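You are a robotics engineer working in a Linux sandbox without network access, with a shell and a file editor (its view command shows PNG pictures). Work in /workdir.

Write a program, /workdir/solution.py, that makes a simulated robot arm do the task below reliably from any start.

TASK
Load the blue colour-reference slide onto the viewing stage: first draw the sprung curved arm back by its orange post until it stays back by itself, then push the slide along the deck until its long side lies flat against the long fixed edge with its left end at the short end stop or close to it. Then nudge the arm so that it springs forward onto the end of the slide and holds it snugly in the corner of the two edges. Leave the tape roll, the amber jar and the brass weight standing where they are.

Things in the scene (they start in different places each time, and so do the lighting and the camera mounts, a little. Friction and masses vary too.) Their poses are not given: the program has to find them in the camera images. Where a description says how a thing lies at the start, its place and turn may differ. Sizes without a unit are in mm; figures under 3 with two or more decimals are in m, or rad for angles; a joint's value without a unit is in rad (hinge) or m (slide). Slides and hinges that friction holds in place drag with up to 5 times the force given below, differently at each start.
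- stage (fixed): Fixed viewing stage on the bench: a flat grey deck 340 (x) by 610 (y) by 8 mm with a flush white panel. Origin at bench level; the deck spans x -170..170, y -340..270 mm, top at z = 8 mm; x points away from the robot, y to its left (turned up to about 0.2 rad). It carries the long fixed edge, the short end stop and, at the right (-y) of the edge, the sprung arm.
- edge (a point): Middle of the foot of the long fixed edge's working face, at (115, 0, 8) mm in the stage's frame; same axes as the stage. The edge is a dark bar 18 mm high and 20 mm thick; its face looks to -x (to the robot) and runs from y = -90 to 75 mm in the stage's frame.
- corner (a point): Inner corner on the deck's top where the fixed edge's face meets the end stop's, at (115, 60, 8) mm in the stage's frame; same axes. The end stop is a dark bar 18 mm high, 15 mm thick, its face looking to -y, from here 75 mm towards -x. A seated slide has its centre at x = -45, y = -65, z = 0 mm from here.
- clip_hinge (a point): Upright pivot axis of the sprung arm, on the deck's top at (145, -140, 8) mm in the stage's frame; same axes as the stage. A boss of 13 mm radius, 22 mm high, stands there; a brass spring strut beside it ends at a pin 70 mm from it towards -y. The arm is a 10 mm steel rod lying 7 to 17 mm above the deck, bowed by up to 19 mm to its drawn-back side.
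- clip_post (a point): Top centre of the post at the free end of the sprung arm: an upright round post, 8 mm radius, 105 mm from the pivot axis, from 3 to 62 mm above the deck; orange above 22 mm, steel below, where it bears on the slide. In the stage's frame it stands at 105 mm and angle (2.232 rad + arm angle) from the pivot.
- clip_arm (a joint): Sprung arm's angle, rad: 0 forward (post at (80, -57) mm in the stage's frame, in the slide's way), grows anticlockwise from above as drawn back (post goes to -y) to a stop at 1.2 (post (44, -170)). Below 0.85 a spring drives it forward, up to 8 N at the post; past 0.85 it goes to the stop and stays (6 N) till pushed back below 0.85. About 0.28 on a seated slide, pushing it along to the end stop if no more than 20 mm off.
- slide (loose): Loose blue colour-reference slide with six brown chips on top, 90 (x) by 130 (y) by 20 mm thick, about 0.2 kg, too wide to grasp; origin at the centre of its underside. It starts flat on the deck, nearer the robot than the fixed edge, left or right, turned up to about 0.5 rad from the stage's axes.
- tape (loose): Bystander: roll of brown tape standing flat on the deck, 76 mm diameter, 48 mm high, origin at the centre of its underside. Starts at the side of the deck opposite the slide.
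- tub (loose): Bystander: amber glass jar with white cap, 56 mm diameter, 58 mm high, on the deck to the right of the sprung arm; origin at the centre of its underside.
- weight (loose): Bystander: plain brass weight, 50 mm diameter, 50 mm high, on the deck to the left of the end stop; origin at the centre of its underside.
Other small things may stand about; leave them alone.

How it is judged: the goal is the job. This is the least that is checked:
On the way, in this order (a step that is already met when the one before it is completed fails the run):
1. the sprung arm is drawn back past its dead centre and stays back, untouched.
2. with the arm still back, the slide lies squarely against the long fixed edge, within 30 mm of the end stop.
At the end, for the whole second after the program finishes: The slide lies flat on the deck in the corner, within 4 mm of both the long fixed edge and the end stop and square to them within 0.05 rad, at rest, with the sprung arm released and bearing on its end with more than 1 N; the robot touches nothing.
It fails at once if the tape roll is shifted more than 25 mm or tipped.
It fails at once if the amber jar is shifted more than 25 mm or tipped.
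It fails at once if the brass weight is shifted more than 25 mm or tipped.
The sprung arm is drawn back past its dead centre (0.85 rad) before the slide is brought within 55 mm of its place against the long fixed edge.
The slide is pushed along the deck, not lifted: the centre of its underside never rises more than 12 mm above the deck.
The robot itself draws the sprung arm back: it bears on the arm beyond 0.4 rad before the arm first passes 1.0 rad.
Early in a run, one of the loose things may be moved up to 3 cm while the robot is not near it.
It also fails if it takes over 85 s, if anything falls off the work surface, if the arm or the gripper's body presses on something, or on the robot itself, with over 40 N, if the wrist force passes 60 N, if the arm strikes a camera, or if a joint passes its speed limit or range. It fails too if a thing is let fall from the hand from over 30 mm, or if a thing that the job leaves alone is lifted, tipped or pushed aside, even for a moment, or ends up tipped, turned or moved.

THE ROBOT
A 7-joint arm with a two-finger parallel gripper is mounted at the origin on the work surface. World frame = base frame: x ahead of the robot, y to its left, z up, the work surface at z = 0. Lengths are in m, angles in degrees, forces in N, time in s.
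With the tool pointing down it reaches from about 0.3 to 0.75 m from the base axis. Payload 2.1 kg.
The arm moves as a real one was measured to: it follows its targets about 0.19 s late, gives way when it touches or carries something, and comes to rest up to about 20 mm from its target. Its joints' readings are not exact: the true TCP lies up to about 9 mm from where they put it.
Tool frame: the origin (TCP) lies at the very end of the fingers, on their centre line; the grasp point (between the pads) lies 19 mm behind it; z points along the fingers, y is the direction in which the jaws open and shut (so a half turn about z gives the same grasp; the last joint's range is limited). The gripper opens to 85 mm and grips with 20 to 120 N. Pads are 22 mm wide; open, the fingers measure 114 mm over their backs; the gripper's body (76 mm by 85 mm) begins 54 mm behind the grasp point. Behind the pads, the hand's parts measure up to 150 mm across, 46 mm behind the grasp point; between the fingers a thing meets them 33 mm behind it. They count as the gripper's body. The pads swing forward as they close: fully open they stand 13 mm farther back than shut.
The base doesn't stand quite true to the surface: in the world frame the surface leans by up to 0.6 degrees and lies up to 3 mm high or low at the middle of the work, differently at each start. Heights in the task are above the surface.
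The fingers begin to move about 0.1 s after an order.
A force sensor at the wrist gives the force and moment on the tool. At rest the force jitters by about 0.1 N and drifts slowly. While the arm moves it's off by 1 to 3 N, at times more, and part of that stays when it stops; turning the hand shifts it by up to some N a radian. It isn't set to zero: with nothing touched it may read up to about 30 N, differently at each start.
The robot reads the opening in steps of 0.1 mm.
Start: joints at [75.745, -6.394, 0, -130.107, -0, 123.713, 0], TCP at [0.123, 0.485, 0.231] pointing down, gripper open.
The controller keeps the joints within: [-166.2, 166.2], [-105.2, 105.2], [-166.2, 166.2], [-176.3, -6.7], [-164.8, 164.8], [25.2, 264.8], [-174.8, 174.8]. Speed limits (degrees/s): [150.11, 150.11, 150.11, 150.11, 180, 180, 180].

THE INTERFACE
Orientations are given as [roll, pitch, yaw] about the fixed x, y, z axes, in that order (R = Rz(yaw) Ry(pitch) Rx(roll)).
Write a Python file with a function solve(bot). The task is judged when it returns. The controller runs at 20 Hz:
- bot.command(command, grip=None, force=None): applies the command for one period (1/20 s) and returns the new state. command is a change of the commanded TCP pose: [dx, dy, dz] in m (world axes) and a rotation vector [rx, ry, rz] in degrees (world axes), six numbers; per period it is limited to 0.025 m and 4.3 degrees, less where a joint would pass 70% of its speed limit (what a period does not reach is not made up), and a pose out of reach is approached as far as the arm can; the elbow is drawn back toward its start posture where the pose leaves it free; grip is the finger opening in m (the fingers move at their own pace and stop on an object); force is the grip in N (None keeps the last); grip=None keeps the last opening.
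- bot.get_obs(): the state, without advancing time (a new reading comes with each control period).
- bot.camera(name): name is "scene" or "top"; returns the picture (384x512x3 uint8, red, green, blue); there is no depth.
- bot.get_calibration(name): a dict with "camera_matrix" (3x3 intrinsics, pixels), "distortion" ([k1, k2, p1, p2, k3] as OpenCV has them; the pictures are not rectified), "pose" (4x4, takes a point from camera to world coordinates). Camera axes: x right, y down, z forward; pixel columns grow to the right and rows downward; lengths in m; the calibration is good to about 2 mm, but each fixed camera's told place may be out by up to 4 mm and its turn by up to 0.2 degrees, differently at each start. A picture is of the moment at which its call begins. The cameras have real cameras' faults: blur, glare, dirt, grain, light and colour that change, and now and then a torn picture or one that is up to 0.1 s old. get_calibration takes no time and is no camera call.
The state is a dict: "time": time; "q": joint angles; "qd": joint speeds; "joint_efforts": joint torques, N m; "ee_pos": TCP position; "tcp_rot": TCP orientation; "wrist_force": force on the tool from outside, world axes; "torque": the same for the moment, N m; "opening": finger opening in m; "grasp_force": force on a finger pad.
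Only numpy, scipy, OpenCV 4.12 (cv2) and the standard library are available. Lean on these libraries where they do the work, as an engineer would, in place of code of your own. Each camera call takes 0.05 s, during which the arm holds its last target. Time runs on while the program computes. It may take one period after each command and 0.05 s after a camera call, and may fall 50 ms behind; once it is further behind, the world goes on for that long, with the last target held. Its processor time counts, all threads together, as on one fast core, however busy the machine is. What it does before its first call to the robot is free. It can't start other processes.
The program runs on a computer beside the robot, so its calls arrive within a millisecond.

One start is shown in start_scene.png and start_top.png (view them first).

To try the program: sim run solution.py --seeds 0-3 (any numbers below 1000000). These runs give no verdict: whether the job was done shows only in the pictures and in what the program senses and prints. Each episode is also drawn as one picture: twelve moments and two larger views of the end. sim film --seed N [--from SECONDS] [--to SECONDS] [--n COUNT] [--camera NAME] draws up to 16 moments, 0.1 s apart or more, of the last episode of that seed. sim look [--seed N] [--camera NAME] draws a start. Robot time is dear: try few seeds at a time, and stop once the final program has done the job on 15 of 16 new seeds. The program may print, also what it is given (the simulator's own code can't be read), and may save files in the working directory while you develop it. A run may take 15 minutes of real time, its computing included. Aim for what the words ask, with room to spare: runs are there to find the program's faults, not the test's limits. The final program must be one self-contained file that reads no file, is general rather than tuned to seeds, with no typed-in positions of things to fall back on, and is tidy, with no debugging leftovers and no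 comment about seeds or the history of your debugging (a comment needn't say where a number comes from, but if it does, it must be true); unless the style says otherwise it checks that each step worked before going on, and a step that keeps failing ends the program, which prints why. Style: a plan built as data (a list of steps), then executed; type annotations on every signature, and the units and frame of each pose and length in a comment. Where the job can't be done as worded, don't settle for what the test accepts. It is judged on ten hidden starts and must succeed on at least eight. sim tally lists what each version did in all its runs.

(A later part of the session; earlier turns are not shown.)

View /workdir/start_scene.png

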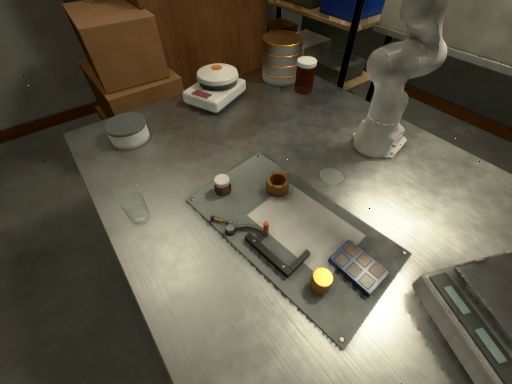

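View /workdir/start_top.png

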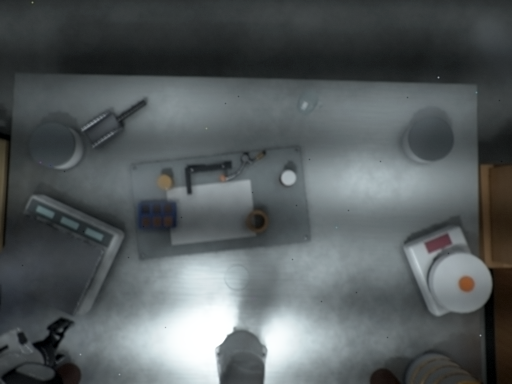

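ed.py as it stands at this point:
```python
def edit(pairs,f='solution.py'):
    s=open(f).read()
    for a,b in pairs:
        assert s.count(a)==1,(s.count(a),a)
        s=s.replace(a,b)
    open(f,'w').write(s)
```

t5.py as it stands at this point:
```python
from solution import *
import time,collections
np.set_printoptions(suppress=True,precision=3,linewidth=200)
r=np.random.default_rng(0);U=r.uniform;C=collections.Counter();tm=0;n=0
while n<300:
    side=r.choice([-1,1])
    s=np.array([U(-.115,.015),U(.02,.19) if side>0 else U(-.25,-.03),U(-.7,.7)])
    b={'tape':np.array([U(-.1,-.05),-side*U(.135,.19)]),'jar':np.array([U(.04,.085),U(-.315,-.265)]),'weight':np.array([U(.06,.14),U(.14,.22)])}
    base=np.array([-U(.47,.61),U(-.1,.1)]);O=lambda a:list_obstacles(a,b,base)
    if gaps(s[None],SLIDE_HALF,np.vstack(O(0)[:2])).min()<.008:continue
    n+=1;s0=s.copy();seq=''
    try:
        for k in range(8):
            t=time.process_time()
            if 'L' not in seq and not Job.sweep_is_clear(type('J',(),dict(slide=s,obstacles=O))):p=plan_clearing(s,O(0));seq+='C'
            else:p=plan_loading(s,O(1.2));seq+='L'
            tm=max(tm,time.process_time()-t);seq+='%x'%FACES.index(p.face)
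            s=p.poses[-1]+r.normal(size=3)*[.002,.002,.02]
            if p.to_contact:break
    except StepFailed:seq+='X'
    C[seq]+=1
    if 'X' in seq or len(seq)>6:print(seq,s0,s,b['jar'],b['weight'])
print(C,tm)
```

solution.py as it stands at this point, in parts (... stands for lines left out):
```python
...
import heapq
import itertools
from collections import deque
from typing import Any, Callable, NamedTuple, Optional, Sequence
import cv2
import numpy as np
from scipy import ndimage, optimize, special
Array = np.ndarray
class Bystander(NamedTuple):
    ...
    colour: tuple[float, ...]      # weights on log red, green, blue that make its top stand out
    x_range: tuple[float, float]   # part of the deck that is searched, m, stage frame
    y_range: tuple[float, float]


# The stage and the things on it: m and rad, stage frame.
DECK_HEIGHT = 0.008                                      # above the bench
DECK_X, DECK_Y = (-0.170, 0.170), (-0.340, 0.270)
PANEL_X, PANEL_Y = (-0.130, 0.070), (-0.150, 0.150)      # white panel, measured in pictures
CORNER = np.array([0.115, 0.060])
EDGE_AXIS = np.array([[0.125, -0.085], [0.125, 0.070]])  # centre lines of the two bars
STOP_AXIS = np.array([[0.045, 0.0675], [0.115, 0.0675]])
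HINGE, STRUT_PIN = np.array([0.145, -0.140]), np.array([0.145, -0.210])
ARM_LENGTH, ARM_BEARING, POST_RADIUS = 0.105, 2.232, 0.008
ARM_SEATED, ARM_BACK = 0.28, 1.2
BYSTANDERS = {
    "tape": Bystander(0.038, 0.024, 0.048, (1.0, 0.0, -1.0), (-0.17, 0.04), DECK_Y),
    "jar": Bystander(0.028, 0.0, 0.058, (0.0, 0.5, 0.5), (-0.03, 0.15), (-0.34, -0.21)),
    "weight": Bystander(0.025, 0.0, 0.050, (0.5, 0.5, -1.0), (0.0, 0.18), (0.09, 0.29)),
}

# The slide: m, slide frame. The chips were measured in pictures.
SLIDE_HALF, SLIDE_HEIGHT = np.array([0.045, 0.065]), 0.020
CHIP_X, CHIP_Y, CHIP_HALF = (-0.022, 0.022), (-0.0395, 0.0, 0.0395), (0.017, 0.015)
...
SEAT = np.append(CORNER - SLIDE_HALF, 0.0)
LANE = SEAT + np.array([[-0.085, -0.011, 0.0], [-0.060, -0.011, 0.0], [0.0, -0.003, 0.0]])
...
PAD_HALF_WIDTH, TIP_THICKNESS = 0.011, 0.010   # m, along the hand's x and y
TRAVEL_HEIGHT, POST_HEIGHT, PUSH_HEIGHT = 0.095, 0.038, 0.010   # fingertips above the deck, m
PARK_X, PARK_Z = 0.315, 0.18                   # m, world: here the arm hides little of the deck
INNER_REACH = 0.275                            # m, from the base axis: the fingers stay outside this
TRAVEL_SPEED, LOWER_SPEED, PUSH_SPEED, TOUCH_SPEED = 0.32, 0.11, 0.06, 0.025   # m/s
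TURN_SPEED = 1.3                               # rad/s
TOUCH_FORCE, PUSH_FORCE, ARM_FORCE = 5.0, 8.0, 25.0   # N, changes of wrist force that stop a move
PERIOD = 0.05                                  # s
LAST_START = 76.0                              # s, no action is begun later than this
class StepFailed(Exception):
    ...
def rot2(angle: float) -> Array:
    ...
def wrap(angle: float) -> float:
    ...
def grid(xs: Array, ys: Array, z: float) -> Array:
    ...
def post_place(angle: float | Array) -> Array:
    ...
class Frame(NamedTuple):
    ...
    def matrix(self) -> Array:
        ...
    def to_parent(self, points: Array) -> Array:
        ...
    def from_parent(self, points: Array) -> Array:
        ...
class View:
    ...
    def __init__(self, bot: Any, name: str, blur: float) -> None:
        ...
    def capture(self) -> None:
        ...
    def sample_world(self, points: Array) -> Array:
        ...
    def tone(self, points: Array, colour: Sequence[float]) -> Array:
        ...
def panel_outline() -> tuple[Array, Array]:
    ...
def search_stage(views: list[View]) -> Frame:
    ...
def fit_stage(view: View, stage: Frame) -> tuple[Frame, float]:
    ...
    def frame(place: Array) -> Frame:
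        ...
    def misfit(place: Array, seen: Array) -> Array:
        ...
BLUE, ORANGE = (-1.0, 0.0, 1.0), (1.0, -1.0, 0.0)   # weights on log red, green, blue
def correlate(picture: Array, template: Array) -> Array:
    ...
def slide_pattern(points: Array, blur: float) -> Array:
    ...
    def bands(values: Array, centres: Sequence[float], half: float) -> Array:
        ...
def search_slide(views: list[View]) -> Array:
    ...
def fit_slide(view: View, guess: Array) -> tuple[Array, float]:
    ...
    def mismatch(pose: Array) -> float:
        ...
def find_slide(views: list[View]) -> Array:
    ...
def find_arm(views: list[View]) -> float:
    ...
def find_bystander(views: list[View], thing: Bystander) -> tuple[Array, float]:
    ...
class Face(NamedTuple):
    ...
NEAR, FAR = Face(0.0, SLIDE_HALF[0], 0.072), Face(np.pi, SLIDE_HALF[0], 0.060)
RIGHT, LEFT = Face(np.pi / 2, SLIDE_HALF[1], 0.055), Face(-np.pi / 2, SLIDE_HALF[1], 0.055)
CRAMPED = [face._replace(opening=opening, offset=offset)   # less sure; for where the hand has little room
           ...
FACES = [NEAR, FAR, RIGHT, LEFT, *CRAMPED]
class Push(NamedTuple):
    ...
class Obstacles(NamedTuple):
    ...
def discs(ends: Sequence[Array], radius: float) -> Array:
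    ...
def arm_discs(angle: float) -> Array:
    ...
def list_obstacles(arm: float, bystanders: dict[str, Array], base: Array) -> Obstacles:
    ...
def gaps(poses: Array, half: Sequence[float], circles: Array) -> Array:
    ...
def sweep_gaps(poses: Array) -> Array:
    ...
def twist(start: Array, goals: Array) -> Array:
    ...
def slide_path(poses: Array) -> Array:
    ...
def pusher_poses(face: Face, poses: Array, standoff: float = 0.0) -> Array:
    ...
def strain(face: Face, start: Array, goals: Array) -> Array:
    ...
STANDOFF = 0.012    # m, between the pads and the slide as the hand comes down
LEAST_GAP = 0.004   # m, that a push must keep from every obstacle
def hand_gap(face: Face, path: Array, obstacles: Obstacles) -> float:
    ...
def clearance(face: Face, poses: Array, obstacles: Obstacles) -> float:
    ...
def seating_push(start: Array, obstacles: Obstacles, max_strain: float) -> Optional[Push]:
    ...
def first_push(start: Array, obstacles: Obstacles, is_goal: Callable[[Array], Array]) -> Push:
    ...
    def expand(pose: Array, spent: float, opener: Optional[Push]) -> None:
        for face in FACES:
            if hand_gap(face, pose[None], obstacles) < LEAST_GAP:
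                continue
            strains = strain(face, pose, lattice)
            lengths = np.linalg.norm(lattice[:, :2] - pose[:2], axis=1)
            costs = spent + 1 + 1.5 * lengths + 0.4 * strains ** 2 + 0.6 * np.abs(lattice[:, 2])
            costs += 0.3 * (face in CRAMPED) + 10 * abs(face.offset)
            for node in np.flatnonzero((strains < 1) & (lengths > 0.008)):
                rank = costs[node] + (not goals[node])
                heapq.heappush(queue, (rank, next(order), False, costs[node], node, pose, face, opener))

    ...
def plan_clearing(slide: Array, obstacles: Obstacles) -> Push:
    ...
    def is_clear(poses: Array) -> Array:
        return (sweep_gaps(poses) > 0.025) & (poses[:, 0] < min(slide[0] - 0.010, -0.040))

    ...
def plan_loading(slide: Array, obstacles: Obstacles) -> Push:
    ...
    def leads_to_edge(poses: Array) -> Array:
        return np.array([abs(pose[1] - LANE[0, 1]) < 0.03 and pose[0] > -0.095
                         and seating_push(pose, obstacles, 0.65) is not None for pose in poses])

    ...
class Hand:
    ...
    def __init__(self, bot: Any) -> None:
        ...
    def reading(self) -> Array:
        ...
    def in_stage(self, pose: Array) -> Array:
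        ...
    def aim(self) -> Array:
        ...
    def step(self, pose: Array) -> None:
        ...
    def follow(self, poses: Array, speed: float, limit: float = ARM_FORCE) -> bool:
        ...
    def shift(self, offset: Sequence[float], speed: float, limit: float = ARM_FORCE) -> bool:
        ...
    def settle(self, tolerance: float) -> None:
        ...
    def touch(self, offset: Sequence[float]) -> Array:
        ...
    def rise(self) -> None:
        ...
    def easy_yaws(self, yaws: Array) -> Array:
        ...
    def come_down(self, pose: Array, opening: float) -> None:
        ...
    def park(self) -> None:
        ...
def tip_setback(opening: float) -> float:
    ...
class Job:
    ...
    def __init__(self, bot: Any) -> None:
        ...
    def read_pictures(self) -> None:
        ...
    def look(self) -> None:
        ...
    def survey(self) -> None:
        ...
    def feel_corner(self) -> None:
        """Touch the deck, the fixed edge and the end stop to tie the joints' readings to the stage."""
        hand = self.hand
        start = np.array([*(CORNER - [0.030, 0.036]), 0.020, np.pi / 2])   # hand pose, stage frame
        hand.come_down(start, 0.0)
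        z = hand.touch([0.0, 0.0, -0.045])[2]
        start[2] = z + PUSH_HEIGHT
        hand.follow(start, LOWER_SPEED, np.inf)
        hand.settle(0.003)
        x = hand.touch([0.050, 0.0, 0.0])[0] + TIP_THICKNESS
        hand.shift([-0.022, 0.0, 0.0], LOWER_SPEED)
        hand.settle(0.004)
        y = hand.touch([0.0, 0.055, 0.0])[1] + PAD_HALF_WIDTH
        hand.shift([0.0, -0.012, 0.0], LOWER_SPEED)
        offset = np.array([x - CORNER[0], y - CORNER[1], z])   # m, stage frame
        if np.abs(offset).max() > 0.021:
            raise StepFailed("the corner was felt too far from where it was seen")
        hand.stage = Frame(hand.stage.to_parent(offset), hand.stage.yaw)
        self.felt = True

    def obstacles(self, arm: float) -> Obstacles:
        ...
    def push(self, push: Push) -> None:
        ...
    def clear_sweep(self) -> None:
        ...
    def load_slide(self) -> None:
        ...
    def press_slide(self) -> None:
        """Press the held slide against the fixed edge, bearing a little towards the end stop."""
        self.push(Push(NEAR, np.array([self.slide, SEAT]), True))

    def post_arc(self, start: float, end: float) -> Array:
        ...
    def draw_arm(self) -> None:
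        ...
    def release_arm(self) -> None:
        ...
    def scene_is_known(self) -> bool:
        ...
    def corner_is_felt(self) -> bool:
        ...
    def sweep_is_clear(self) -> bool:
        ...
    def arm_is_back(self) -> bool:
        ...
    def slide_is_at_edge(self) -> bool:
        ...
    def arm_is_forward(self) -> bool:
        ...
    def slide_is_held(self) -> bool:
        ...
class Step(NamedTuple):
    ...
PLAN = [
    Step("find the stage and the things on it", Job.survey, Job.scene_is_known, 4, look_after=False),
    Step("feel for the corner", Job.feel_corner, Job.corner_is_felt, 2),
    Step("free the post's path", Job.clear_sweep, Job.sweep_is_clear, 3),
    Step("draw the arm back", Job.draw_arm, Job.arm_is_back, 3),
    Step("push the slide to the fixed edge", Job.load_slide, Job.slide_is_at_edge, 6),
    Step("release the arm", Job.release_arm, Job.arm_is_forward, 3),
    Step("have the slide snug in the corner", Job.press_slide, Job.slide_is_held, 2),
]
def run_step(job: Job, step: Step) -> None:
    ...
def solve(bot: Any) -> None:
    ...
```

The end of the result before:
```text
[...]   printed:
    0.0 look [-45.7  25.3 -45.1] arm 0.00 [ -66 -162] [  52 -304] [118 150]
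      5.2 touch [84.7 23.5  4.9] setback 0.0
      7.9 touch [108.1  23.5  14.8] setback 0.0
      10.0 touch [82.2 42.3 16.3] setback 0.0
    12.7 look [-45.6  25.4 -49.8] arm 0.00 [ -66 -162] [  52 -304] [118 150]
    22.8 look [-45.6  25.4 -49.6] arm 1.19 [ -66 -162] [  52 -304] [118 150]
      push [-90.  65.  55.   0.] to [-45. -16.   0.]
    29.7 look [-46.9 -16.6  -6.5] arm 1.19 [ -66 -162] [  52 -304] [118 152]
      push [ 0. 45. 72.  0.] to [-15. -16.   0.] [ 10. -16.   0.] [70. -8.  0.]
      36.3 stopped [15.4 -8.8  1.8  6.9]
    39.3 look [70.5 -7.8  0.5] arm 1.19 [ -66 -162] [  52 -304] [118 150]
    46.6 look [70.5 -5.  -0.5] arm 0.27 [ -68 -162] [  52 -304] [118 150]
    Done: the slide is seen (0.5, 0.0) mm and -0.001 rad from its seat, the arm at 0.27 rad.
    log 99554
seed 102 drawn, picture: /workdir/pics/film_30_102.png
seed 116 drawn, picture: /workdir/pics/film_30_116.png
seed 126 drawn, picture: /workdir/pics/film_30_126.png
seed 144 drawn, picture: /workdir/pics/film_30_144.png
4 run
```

```bash
cd /workdir; python3 - <<'E'
from ed import edit
edit([('''        return (sweep_gaps(poses) > 0.025) & (poses[:, 0] < min(slide[0] - 0.010, -0.040))
''','''        # The hand must later fit behind the slide: short of the drawn-back post, or to its left.
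        x, y = (poses[:, :2] - post_place(ARM_BACK)).T   # m, stage axes
        return (sweep_gaps(poses) > 0.012) & (poses[:, 0] < slide[0] - 0.010) & ((x < -0.085) | (y > 0.100))
'''),
('''abs(pose[1] - LANE[0, 1]) < 0.03 and pose[0] > -0.095
''','''pose[0] > -0.095 and abs(pose[1] - LANE[0, 1]) < 0.03 and abs(pose[2]) < 0.3
'''),
('1.5 * lengths','2.5 * lengths')])
E
python3 t5.py
cat > inject.py <<'E'

_n={'k':0,'held':0}
_p2=Job.push
def _push2(j,p):
    if p.to_contact and p.face==NEAR and len(p.poses)>2:
        q=p.poses.copy();q[1:,1]+=[.018,-.016,0][min(_n['k'],2)];_n['k']+=1;p=p._replace(poses=q)
    _p2(j,p)
Job.push=_push2
def _held(j):
    _n['held']+=1;return _n['held']>1 and j.slide_is_held()
E
cat solution.py hooks.py inject.py > dbg1.py; (cat dbg1.py; echo "_n['k']=2;PLAN[-1]=PLAN[-1]._replace(check=_held)") > dbg2.py; sim run dbg1.py --seeds 140; sim run dbg2.py --seeds 128
```

```text
C3L8L2L0 [-0.015 -0.232 -0.552] [ 0.069 -0.007  0.012] [ 0.066 -0.29 ] [0.11  0.146]
X [ 0.011 -0.041 -0.23 ] [ 0.011 -0.041 -0.23 ] [ 0.06  -0.267] [0.07  0.202]
X [-0.001  0.164  0.416] [-0.001  0.164  0.416] [ 0.06  -0.315] [0.097 0.181]
X [-0.024  0.096 -0.428] [-0.024  0.096 -0.428] [ 0.079 -0.305] [0.072 0.179]
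C3L8L2L0 [-0.006 -0.223 -0.605] [ 0.069 -0.006 -0.013] [ 0.078 -0.286] [0.123 0.153]
Counter({'L3L0': 106, 'L2L0': 91, 'L9L0': 13, 'L0': 12, 'C1L2L0': 11, 'LbL0': 10, 'L1L0': 7, 'C2L0': 5, 'L7L0': 5, 'L1L3L0': 4, 'C2L2L0': 3, 'LaL0': 3, 'C2L6L0': 3, 'L0L3L0': 3, 'C3L2L0': 3, 'L2L3L0': 3, 'X': 3, 'C1L9L0': 2, 'L3L2L0': 2, 'C3L8L2L0': 2, 'L0L2L0': 2, 'L8L0': 1, 'C2L4L0': 1, 'L9L2L0': 1, 'L9L3L0': 1, 'C5L2L0': 1, 'C4L2L0': 1, 'L6L0': 1}) 0.7396230429999981
seed 140: ran (71.46 s, 0.66 s of it while the program computed)
  peaks (forces smoothed over 0.04 s; joint_speed as a share of its limit): {'wrist_N': 10.37, 'joint_speed': 0.52}
  printed:
    0.0 look [-110.6   76.9   12.4] arm 0.00 [ -80 -140] [  50 -292] [ 66 154]
      5.2 touch [84.3 24.   0.5] setback 0.0
      7.7 touch [105.6  23.5  11.9] setback 0.0
      9.6 touch [80.7 42.3 14.4] setback 0.0
    12.2 look [-110.7   77.    12.9] arm 0.00 [ -80 -140] [  50 -292] [ 66 154]
    22.2 look [-110.6   77.    13.5] arm 1.19 [ -82 -142] [  50 -292] [ 66 154]
      push [-90.  65.  55.   0.] to [-90. -16.   0.]
    30.1 look [-95.6 -18.3 -10.9] arm 1.19 [ -80 -140] [  50 -292] [ 66 154]
      push [ 0. 45. 72.  0.] to [-15.   2.   0.] [10.  2.  0.] [70. 10.  0.]
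      35.5 stopped [-60.9   1.8   1.3  -1.4]
    38.1 look [-5.3  1.1 -4.6] arm 1.20 [ -80 -140] [  50 -292] [ 66 154]
      push [180.  45.  60.   0.] to [ -60.    6. -200.]
    45.5 look [ -61.4    5.9 -205.6] arm 1.19 [ -80 -140] [  50 -292] [ 66 154]
      push [ 0. 45. 72.  0.] to [ 10. -32.   0.] [ 70. -24.   0.]
      51.8 stopped [ 14.5 -25.    2.    6.6]
    54.6 look [ 69.5 -22.1   0.3] arm 1.19 [ -80 -140] [  50 -292] [ 66 154]
      push [90. 65. 30.  0.] to [70. -5.  0.]
      59.4 stopped [  69.4  -80.9    9.6 1572.7]
    62.2 look [69.5 -4.9  0.4] arm 1.20 [ -82 -142] [  50 -292] [ 66 154]
    69.8 look [69.2 -4.9 -6. ] arm 0.27 [ -82 -142] [  50 -292] [ 66 154]
    Done: the slide is seen (-0.8, 0.1) mm and -0.006 rad from its seat, the arm at 0.27 rad.
    log 21931
seed 140 drawn, picture: /workdir/pics/film_31_140.png
1 run
seed 128: ran (57.77 s, 0.52 s of it while the program computed)
  peaks (forces smoothed over 0.04 s; joint_speed as a share of its limit): {'wrist_N': 10.31, 'joint_speed': 0.52}
  printed:
    0.0 look [-28.1 -96.7 585.7] arm 0.02 [-80 140] [  82 -290] [130 144]
      5.2 touch [83.6 23.3  1. ] setback 0.0
      7.9 touch [108.2  23.3  10.7] setback 0.0
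      10.0 touch [82.5 40.9 12. ] setback 0.0
    12.9 look [-28.2 -96.7 583.2] arm 0.02 [-80 140] [  82 -288] [130 144]
      push [90. 65. 55.  0.] to [-60. -38.   0.]
    20.6 look [-59.7 -39.1   1.7] arm 0.00 [-80 140] [  82 -290] [128 144]
    30.8 look [-59.4 -38.8  -2.4] arm 1.20 [-80 140] [  82 -288] [128 144]
      push [ 0. 45. 72.  0.] to [ 10. -16.   0.] [70. -8.  0.]
      37.6 stopped [15.  -8.7  2.1 -1.1]
    40.7 look [70.2 -9.2 -1.3] arm 1.20 [-80 140] [  82 -290] [128 144]
    48.5 look [70.3 -4.1  0.7] arm 0.28 [-80 140] [  82 -290] [128 144]
      push [ 0. 45. 72.  0.] to [70. -5.  0.]
      53.0 stopped [15.2 -4.9  1.9  2.3]
    56.1 look [70.4 -4.3 -2.2] arm 0.30 [-80 140] [  82 -288] [128 144]
    Done: the slide is seen (0.4, 0.7) mm and -0.002 rad from its seat, the arm at 0.30 rad.
    log 187
seed 128 drawn, picture: /workdir/pics/film_32_128.png
1 run
```

```bash
cd /workdir; python3 - <<'E'
from ed import edit
edit([('start[2] = z + PUSH_HEIGHT','start[2] = z + 0.008   # m, well below the bars\' tops'),
('DECK_X, DECK_Y = (-0.170, 0.170), (-0.340, 0.270)\n',''),('(-0.17, 0.04), DECK_Y)','(-0.17, 0.04), (-0.34, 0.27))'),
('''        """Press the held slide against the fixed edge, bearing a little towards the end stop."""''','''        """Press the held slide towards its seat from the near side."""'''),
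])
E
python3 - <<'E'
import ast
s=open('/workdir/solution.py').read();t=ast.parse(s)
for n in ast.walk(t):
    if isinstance(n,ast.FunctionDef) and (n.returns is None or any(a.annotation is None and a.arg!='self' for a in n.args.args)):print('unannotated',n.name)
import re
for w in set(re.findall(r'\b[A-Z_]{3,}\b',s)):
    if len(re.findall(r'\b'+w+r'\b',s))==1:print('once',w)
print(max(map(len,s.splitlines())),len(s.splitlines()))
E
sed -n '/planning the pushes/,/moving the hand/p' solution.py; sim run solution.py --seeds 2000-2003
```

```text
once TM_CCOEFF_NORMED
once BORDER_REPLICATE
once TM_CCOEFF
once INTER_LINEAR
115 827
# ------------------------------------------------------------------ planning the pushes
class Face(NamedTuple):
    """A side of the slide, pushed with both fingers spread so that the slide turns with the hand."""
    heading: float   # direction of the push, rad, slide frame
    depth: float     # from the face to the slide's centre, m
    opening: float   # of the jaws, m
    offset: float = 0.0   # of the hand from the face's middle, m, to the left of the push


NEAR, FAR = Face(0.0, SLIDE_HALF[0], 0.072), Face(np.pi, SLIDE_HALF[0], 0.060)
RIGHT, LEFT = Face(np.pi / 2, SLIDE_HALF[1], 0.055), Face(-np.pi / 2, SLIDE_HALF[1], 0.055)
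CRAMPED = [face._replace(opening=opening, offset=offset)   # less sure; for where the hand has little room
           for face in (FAR, RIGHT, LEFT) for opening, offset in [(0.030, 0.0), (0.024, -0.024), (0.024, 0.024)]]
FACES = [NEAR, FAR, RIGHT, LEFT, *CRAMPED]


class Push(NamedTuple):
    """One stroke of the hand."""
    face: Face
    poses: Array          # slide poses to pass through (m, m, rad; stage frame), the present one first
    to_contact: bool      # whether it goes on until the slide meets a bar


class Obstacles(NamedTuple):
    """What is in the way, as rows of discs (x, y, radius in m, stage frame), margins included."""
    low: Array    # in the way of the slide and the fingertips
    tall: Array   # in the way of the knuckles too
    max_x: float = np.inf   # m, stage frame: the slide's centre may go no farther


def discs(ends: Sequence[Array], radius: float) -> Array:
    """Discs (x, y, radius in m) along the line between two points (m, stage frame)."""
    count = int(np.linalg.norm(ends[1] - ends[0]) / radius) + 2
    return np.column_stack([np.linspace(ends[0], ends[1], count), np.full(count, radius)])


def arm_discs(angle: float) -> Array:
    """The bowed rod and, last, the post as discs (m, stage frame) at an arm angle (rad)."""
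    share = np.linspace(0.0, 1.0, 9)
    local = np.column_stack([ARM_LENGTH * share, 0.019 * np.sin(np.pi * share)])   # m, along and across
    return np.column_stack([HINGE + local @ rot2(ARM_BEARING + angle).T, np.full(9, POST_RADIUS)])


def list_obstacles(arm: float, bystanders: dict[str, Array], base: Array) -> Obstacles:
    """Obstacles for an arm angle (rad), the bystanders' centres and the robot's base (m, stage frame)."""
    rod = arm_discs(arm)
    low = np.vstack([discs(EDGE_AXIS, 0.010), discs(STOP_AXIS, 0.008), discs([HINGE, STRUT_PIN], 0.015),
                     rod, [*base, INNER_REACH]])
    things = [[*place, BYSTANDERS[name].radius + 0.006] for name, place in bystanders.items()]
    return Obstacles(low, np.vstack([rod[-1], *things]))


def gaps(poses: Array, half: Sequence[float], circles: Array) -> Array:
    """Gap (m) of each disc (columns) from a rectangle of half sizes (m) at each planar pose (rows)."""
    dx, dy = (circles[None, :, k] - poses[:, None, k] for k in (0, 1))
    c, s = np.cos(poses[:, 2:]), np.sin(poses[:, 2:])
    u, v = np.abs(c * dx + s * dy) - half[0], np.abs(c * dy - s * dx) - half[1]
    return np.hypot(np.maximum(u, 0), np.maximum(v, 0)) + np.minimum(np.maximum(u, v), 0) - circles[:, 2]


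def sweep_gaps(poses: Array) -> Array:
    """Gap (m) between the slide at each pose (stage frame) and the post's whole path."""
    path = np.array([arm_discs(angle)[-1] for angle in np.linspace(0.0, ARM_BACK, 25)])
    return gaps(poses, SLIDE_HALF, path).min(axis=1)


def twist(start: Array, goals: Array) -> Array:
    """Steady motions (m, m, rad; slide frame) that take the slide from a pose to each of the goals."""
    turn = goals[:, 2] - start[2]
    chord = (goals[:, 0] - start[0]) + 1j * (goals[:, 1] - start[1])
    travel = chord * np.exp(-1j * (start[2] + turn / 2)) / np.sinc(turn / (2 * np.pi))
    return np.column_stack([travel.real, travel.imag, turn])


def slide_path(poses: Array) -> Array:
    """Closely spaced slide poses (stage frame) on the arcs that join the given ones."""
    path = [poses[0]]
    for start, goal in zip(poses, poses[1:]):
        motion = twist(start, goal[None])[0]
        for share in np.linspace(0, 1, int(np.hypot(*motion[:2]) / 0.012) + 2)[1:]:
            turn = share * motion[2]
            chord = rot2(start[2] + turn / 2) @ motion[:2] * share * np.sinc(turn / (2 * np.pi))
            path.append(start + [*chord, turn])
    return np.array(path)


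def pusher_poses(face: Face, poses: Array, standoff: float = 0.0) -> Array:
    """Hand x, y, yaw (m, m, rad; stage frame) with the pads a standoff (m) from the slide's face."""
    heading = poses[:, 2] + face.heading
    reach = (1j * face.offset - face.depth - PAD_HALF_WIDTH - standoff) * np.exp(1j * heading)
    return np.column_stack([poses[:, 0] + reach.real, poses[:, 1] + reach.imag, heading])


def strain(face: Face, start: Array, goals: Array) -> Array:
    """How near each push comes to slipping or to rocking off one finger; below 1 is safe."""
    motion = twist(start, goals)
    ahead, aside = (motion[:, :2] @ rot2(face.heading)).T
    forward = np.maximum(ahead, 1e-6)
    gyration = 0.058   # m, the mean lever of the slide's friction on the deck
    lever = (gyration ** 2 * motion[:, 2] + face.depth * aside) / forward + face.offset   # m, from the TCP
    worst = np.maximum(np.abs(aside) / forward / 0.33, np.abs(lever) / (face.opening / 2))
    return np.where(ahead > 0, worst, np.inf)


STANDOFF = 0.012    # m, between the pads and the slide as the hand comes down
LEAST_GAP = 0.004   # m, that a push must keep from every obstacle


def hand_gap(face: Face, path: Array, obstacles: Obstacles) -> float:
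    """Least gap (m) that the hand keeps, coming down and then behind slide poses (stage frame)."""
    hand = np.vstack([pusher_poses(face, path[:1], STANDOFF), pusher_poses(face, path)])
    tips = gaps(hand, (0.014, face.opening / 2 + 0.015), obstacles.low)
    knuckles = gaps(hand, (0.019, face.opening / 2 + 0.033), obstacles.tall)
    return min(tips.min(), knuckles.min())


def clearance(face: Face, poses: Array, obstacles: Obstacles) -> float:
    """Least gap (m) that the slide and the hand keep during a push through poses (stage frame)."""
    path = slide_path(poses)
    if path[:, 0].max() > obstacles.max_x:
        return 0.0
    slide = gaps(path, SLIDE_HALF, np.vstack([obstacles.low, obstacles.tall]))
    slide += np.maximum(0.006 - slide[0], 0.0)   # what the slide already lies next to, it may move along
    return min(slide.min(), hand_gap(face, path, obstacles))


def seating_push(start: Array, obstacles: Obstacles, max_strain: float) -> Optional[Push]:
    """The push from a slide pose (stage frame) down the lane to the fixed edge, if there is one."""
    for first in range(len(LANE)):
        poses = np.vstack([start, LANE[first:]])
        if strain(NEAR, start, poses[1:2])[0] < max_strain and clearance(NEAR, poses[:-1], obstacles) > LEAST_GAP:
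            if len(poses) > 2 or start[0] > LANE[1, 0] - 0.010:
                return Push(NEAR, poses, True)
    return None


def first_push(start: Array, obstacles: Obstacles, is_goal: Callable[[Array], Array]) -> Push:
    """First push of the cheapest safe route from a slide pose (stage frame) to a goal pose.

    This is A* over a lattice of slide poses; a push is checked for collisions only when it comes up.
    Costs are in pushes, with surcharges for length, strain and tight gaps.
    """
    lattice = np.array(list(itertools.product(np.arange(-0.105, -0.014, 0.015),           # m, stage x
                                              LANE[0, 1] + 0.022 * np.arange(-11, 10),    # m, stage y
                                              0.2 * np.arange(-3, 4))))                   # rad
    goals = is_goal(lattice)
    queue: list[tuple] = []
    reached: set[int] = set()
    order = itertools.count()

    def expand(pose: Array, spent: float, opener: Optional[Push]) -> None:
        for face in FACES:
            if hand_gap(face, pose[None], obstacles) < LEAST_GAP:
                continue
            strains = strain(face, pose, lattice)
            lengths = np.linalg.norm(lattice[:, :2] - pose[:2], axis=1)
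            costs = spent + 1 + 2.5 * lengths + 0.4 * strains ** 2 + 0.6 * np.abs(lattice[:, 2])
            costs += 0.3 * (face in CRAMPED) + 10 * abs(face.offset)
            for node in np.flatnonzero((strains < 1) & (lengths > 0.008)):
                rank = costs[node] + (not goals[node])
                heapq.heappush(queue, (rank, next(order), False, costs[node], node, pose, face, opener))

    expand(start, 0.0, None)
    for _ in range(6000):
        if not queue:
            break
        rank, _, checked, cost, node, pose, face, opener = heapq.heappop(queue)
        if node in reached:
            continue
        poses = np.array([pose, lattice[node]])
        if not checked:
            gap = clearance(face, poses, obstacles)
            extra = 50 * max(0.014 - gap, 0.0)
            if gap > LEAST_GAP:
                heapq.heappush(queue, (rank + extra, next(order), True, cost + extra, node, pose, face, opener))
            continue
        opener = opener or Push(face, poses, False)
        if goals[node]:
            return opener
        reached.add(node)
        expand(lattice[node], cost, opener)
    raise StepFailed("no push keeps clear of the other things")


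def plan_clearing(slide: Array, obstacles: Obstacles) -> Push:
    """Next push to take the slide (pose in the stage frame) out of the post's path, well short of the edge."""
    def is_clear(poses: Array) -> Array:
        # The hand must later fit behind the slide: short of the drawn-back post, or to its left.
        x, y = (poses[:, :2] - post_place(ARM_BACK)).T   # m, stage axes
        return (sweep_gaps(poses) > 0.012) & (poses[:, 0] < slide[0] - 0.010) & ((x < -0.085) | (y > 0.100))

    return first_push(slide, obstacles._replace(max_x=max(slide[0], SEAT[0] - 0.070)), is_clear)


def plan_loading(slide: Array, obstacles: Obstacles) -> Push:
    """Next push to bring the slide (pose in the stage frame) to the corner."""
    def leads_to_edge(poses: Array) -> Array:
        return np.array([pose[0] > -0.095 and abs(pose[1] - LANE[0, 1]) < 0.03 and abs(pose[2]) < 0.3
                         and seating_push(pose, obstacles, 0.65) is not None for pose in poses])

    if slide[0] > SEAT[0] - 0.004 and abs(slide[2]) < 0.05:
        return Push(RIGHT._replace(opening=0.030), np.array([slide, SEAT]), True)
    if slide[0] > LANE[1, 0] and abs(slide[1] - LANE[1, 1]) < 0.025:
        return seating_push(slide, obstacles, 1.0) or Push(NEAR, np.array([slide, [SEAT[0], slide[1], 0.0]]), True)
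    return seating_push(slide, obstacles, 1.0) or first_push(slide, obstacles, leads_to_edge)


# ------------------------------------------------------------------ moving the hand
seed 2000: ran (49.51 s, 0.41 s of it while the program computed)
  peaks (forces smoothed over 0.04 s; joint_speed as a share of its limit): {'wrist_N': 9.62, 'joint_speed': 0.5}
  printed:
    Done: the slide is seen (0.9, 0.2) mm and 0.000 rad from its seat, the arm at 0.27 rad.
seed 2001: ran (49.78 s, 0.42 s of it while the program computed)
  peaks (forces smoothed over 0.04 s; joint_speed as a share of its limit): {'wrist_N': 10.26, 'joint_speed': 0.68}
  printed:
    Done: the slide is seen (-0.5, 0.1) mm and -0.003 rad from its seat, the arm at 0.27 rad.
seed 2002: ran (51.36 s, 0.51 s of it while the program computed)
  peaks (forces smoothed over 0.04 s; joint_speed as a share of its limit): {'wrist_N': 9.67, 'joint_speed': 0.5}
  printed:
    Done: the slide is seen (1.6, 1.4) mm and 0.002 rad from its seat, the arm at 0.27 rad.
seed 2003: ran (51.26 s, 0.51 s of it while the program computed)
  peaks (forces smoothed over 0.04 s; joint_speed as a share of its limit): {'wrist_N': 11.0, 'joint_speed': 0.48}
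  printed:
    Done: the slide is seen (-0.8, -0.4) mm and -0.004 rad from its seat, the arm at 0.27 rad.
seed 2000 drawn, picture: /workdir/pics/film_36_2000.png
seed 2001 drawn, picture: /workdir/pics/film_36_2001.png
seed 2002 drawn, picture: /workdir/pics/film_36_2002.png
seed 2003 drawn, picture: /workdir/pics/film_36_2003.png
4 run
```

```bash
cd /workdir; sim run solution.py --seeds 2004-2009 | grep -v drawn; sim tally
```

```text
seed 2004: ran (49.41 s, 0.51 s of it while the program computed)
  peaks (forces smoothed over 0.04 s; joint_speed as a share of its limit): {'wrist_N': 9.4, 'joint_speed': 0.51}
  printed:
    Done: the slide is seen (0.6, -0.3) mm and -0.005 rad from its seat, the arm at 0.26 rad.
seed 2005: ran (49.15 s, 0.5 s of it while the program computed)
  peaks (forces smoothed over 0.04 s; joint_speed as a share of its limit): {'wrist_N': 9.74, 'joint_speed': 0.53}
  printed:
    Done: the slide is seen (-0.3, 0.6) mm and -0.012 rad from its seat, the arm at 0.28 rad.
seed 2006: ran (48.42 s, 0.37 s of it while the program computed)
  peaks (forces smoothed over 0.04 s; joint_speed as a share of its limit): {'wrist_N': 10.95, 'joint_speed': 0.52}
  printed:
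    Done: the slide is seen (-0.3, 0.1) mm and 0.004 rad from its seat, the arm at 0.27 rad.
seed 2007: ran (51.28 s, 0.62 s of it while the program computed)
  peaks (forces smoothed over 0.04 s; joint_speed as a share of its limit): {'wrist_N': 10.23, 'joint_speed': 0.52}
  printed:
    Done: the slide is seen (-0.2, -0.4) mm and -0.008 rad from its seat, the arm at 0.26 rad.
seed 2008: ran (50.96 s, 0.36 s of it while the program computed)
  peaks (forces smoothed over 0.04 s; joint_speed as a share of its limit): {'wrist_N': 9.72, 'joint_speed': 0.52}
  printed:
    Done: the slide is seen (0.2, 0.1) mm and 0.004 rad from its seat, the arm at 0.28 rad.
seed 2009: ran (60.33 s, 0.42 s of it while the program computed)
  peaks (forces smoothed over 0.04 s; joint_speed as a share of its limit): {'wrist_N': 10.23, 'joint_speed': 0.54}
  printed:
    Done: the slide is seen (0.5, -0.1) mm and -0.002 rad from its seat, the arm at 0.30 rad.
6 run
version 1, cap.py: 2 runs, on seeds 0-1; peak wrist force 0 N, highest fall 0 mm, largest shift of a thing to be left alone 0 mm
version 2, cap.py: 10 runs, on seeds 2-11; peak wrist force 0 N, highest fall 0 mm, largest shift of a thing to be left alone 0 mm
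version 3, exp1.py: 2 runs, on seeds 0-1; peak wrist force 12 N, highest fall 0 mm, largest shift of a thing to be left alone 0 mm
version 4, dbg.py: 3 runs, on seeds 0-2; peak wrist force 22 N, highest fall 0 mm, largest shift of a thing to be left alone 0 mm
version 5, dbg.py: 4 runs, on seeds 109,114,118,130; peak wrist force 10 N, highest fall 0 mm, largest shift of a thing to be left alone 0 mm
version 6, dbg.py: 5 runs, on seeds 102,116,126,140,144; peak wrist force 8 N, highest fall 0 mm, largest shift of a thing to be left alone 0 mm
version 7, dbg.py: 4 runs, on seeds 102,116,126,144; peak wrist force 10 N, highest fall 0 mm, largest shift of a thing to be left alone 0 mm
version 8, dbg1.py: 1 runs, on seeds 140; peak wrist force 10 N, highest fall 0 mm, largest shift of a thing to be left alone 0 mm
version 9, dbg2.py: 1 runs, on seeds 128; peak wrist force 10 N, highest fall 0 mm, largest shift of a thing to be left alone 0 mm
version 10, solution.py as it stands: 10 runs, on seeds 2000-2009; peak wrist force 11 N, highest fall 0 mm, largest shift of a thing to be left alone 0 mm
```

```bash
cd /workdir; sim run solution.py --seeds 2010-2015 | grep -v drawn; sim tally | tail -1; python3 -c "
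import cv2,glob,numpy as np
o=[]
for s in range(2000,2016):
    im=cv2.imread(glob.glob(f'pics/film_*_{s}.png')[0])[800:1030,100:480].copy();cv2.putText(im,str(s),(4,16),0,.55,(0,255,255));o.append(im)
cv2.imwrite('a.png',cv2.resize(np.vstack([np.hstack(o[i:i+4]) for i in range(0,16,4)]),None,fx=1.25,fy=1.25,interpolation=cv2.INTER_CUBIC))"
```

View /workdir/a.png

```text
seed 2010: ran (48.86 s, 0.46 s of it while the program computed)
  peaks (forces smoothed over 0.04 s; joint_speed as a share of its limit): {'wrist_N': 10.3, 'joint_speed': 0.51}
  printed:
    Done: the slide is seen (-0.7, -1.3) mm and -0.006 rad from its seat, the arm at 0.28 rad.
seed 2011: ran (56.73 s, 0.53 s of it while the program computed)
  peaks (forces smoothed over 0.04 s; joint_speed as a share of its limit): {'wrist_N': 10.09, 'joint_speed': 0.57}
  printed:
    Done: the slide is seen (0.0, 0.6) mm and -0.008 rad from its seat, the arm at 0.26 rad.
seed 2012: ran (50.37 s, 0.47 s of it while the program computed)
  peaks (forces smoothed over 0.04 s; joint_speed as a share of its limit): {'wrist_N': 9.78, 'joint_speed': 0.53}
  printed:
    Done: the slide is seen (0.3, 1.2) mm and 0.004 rad from its seat, the arm at 0.26 rad.
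seed 2013: ran (50.44 s, 0.49 s of it while the program computed)
  peaks (forces smoothed over 0.04 s; joint_speed as a share of its limit): {'wrist_N': 10.26, 'joint_speed': 0.49}
  printed:
    Done: the slide is seen (0.8, 0.5) mm and -0.005 rad from its seat, the arm at 0.26 rad.
seed 2014: ran (51.22 s, 0.47 s of it while the program computed)
  peaks (forces smoothed over 0.04 s; joint_speed as a share of its limit): {'wrist_N': 9.97, 'joint_speed': 0.52}
  printed:
    Done: the slide is seen (-0.3, -0.7) mm and -0.001 rad from its seat, the arm at 0.27 rad.
seed 2015: ran (51.42 s, 0.47 s of it while the program computed)
  peaks (forces smoothed over 0.04 s; joint_speed as a share of its limit): {'wrist_N': 9.64, 'joint_speed': 0.52}
  printed:
    Done: the slide is seen (0.9, 1.4) mm and -0.001 rad from its seat, the arm at 0.24 rad.
6 run
version 10, solution.py as it stands: 16 runs, on seeds 2000-2015; peak wrist force 11 N, highest fall 0 mm, largest shift of a thing to be left alone 0 mm
```

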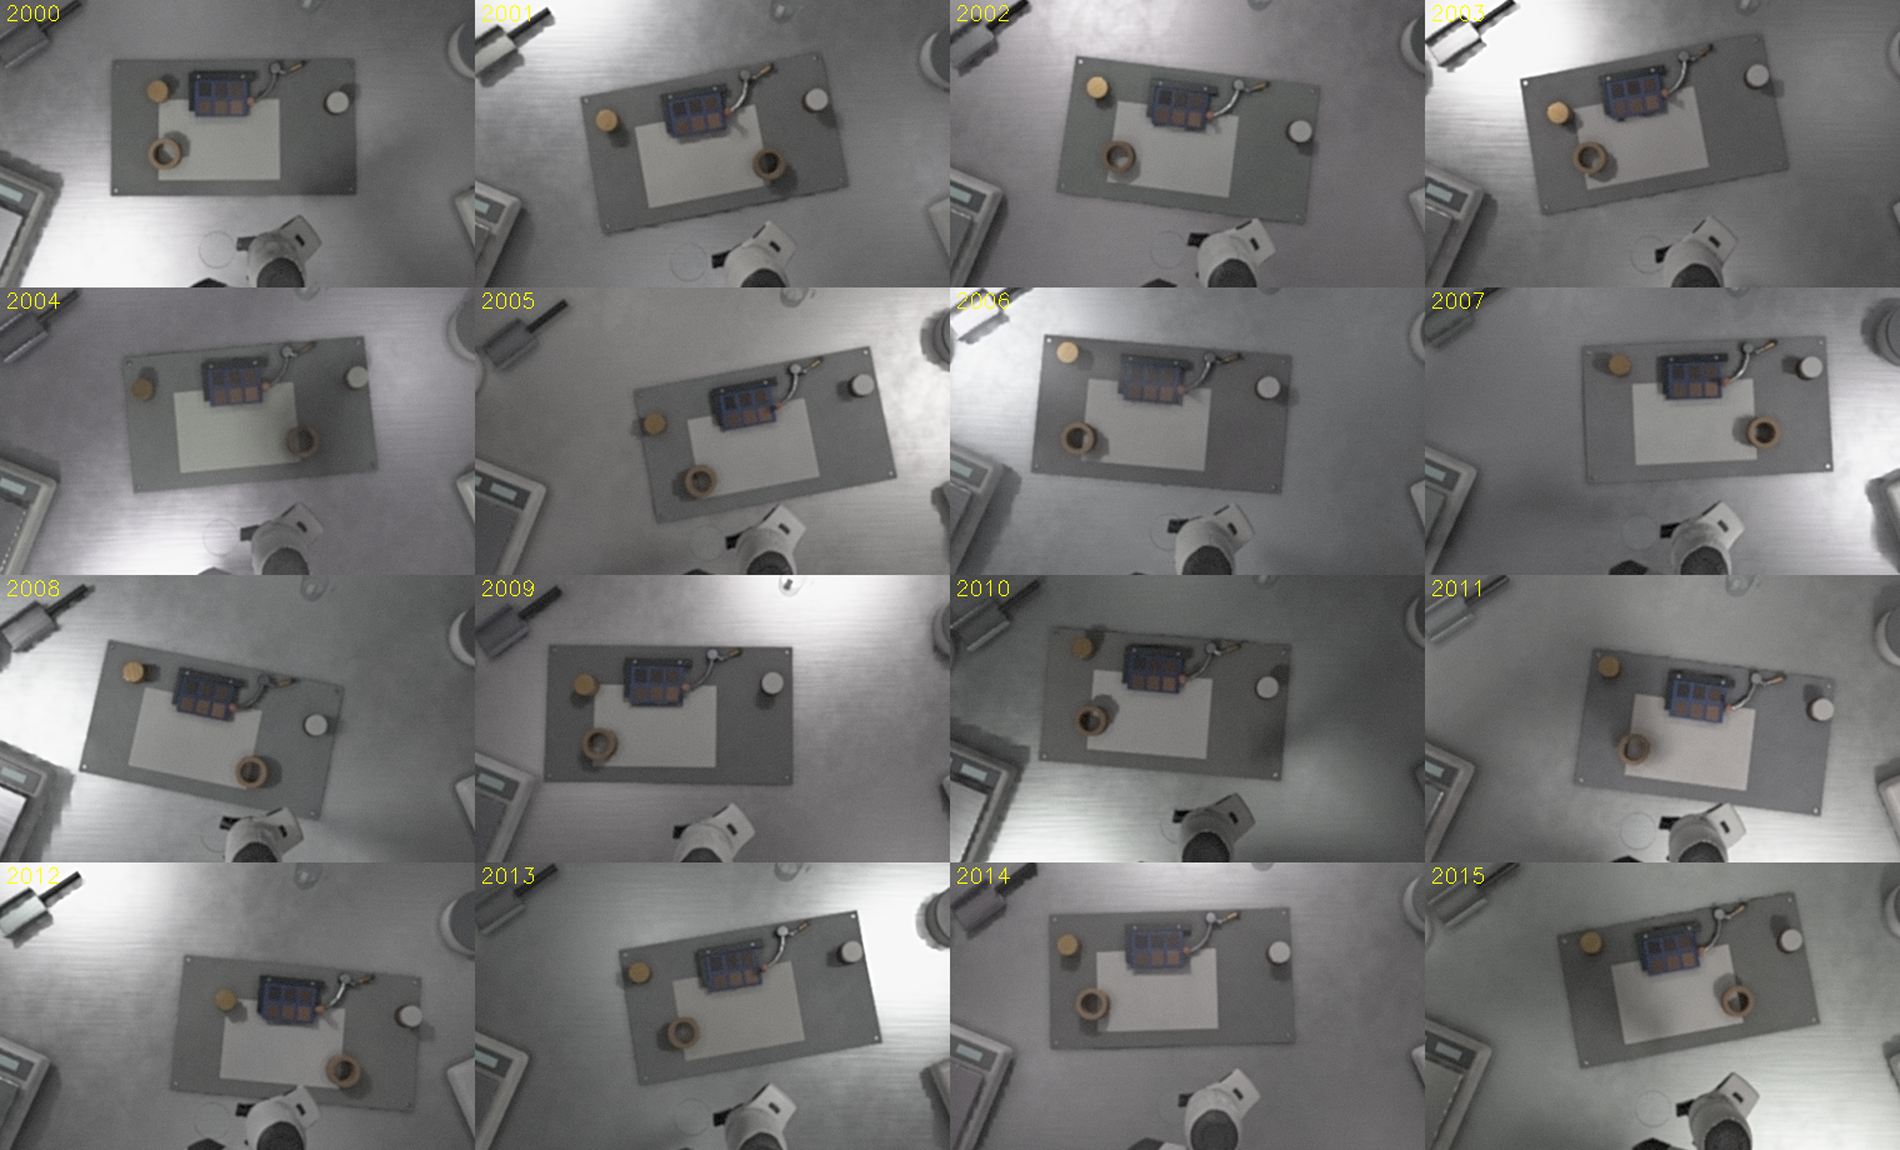

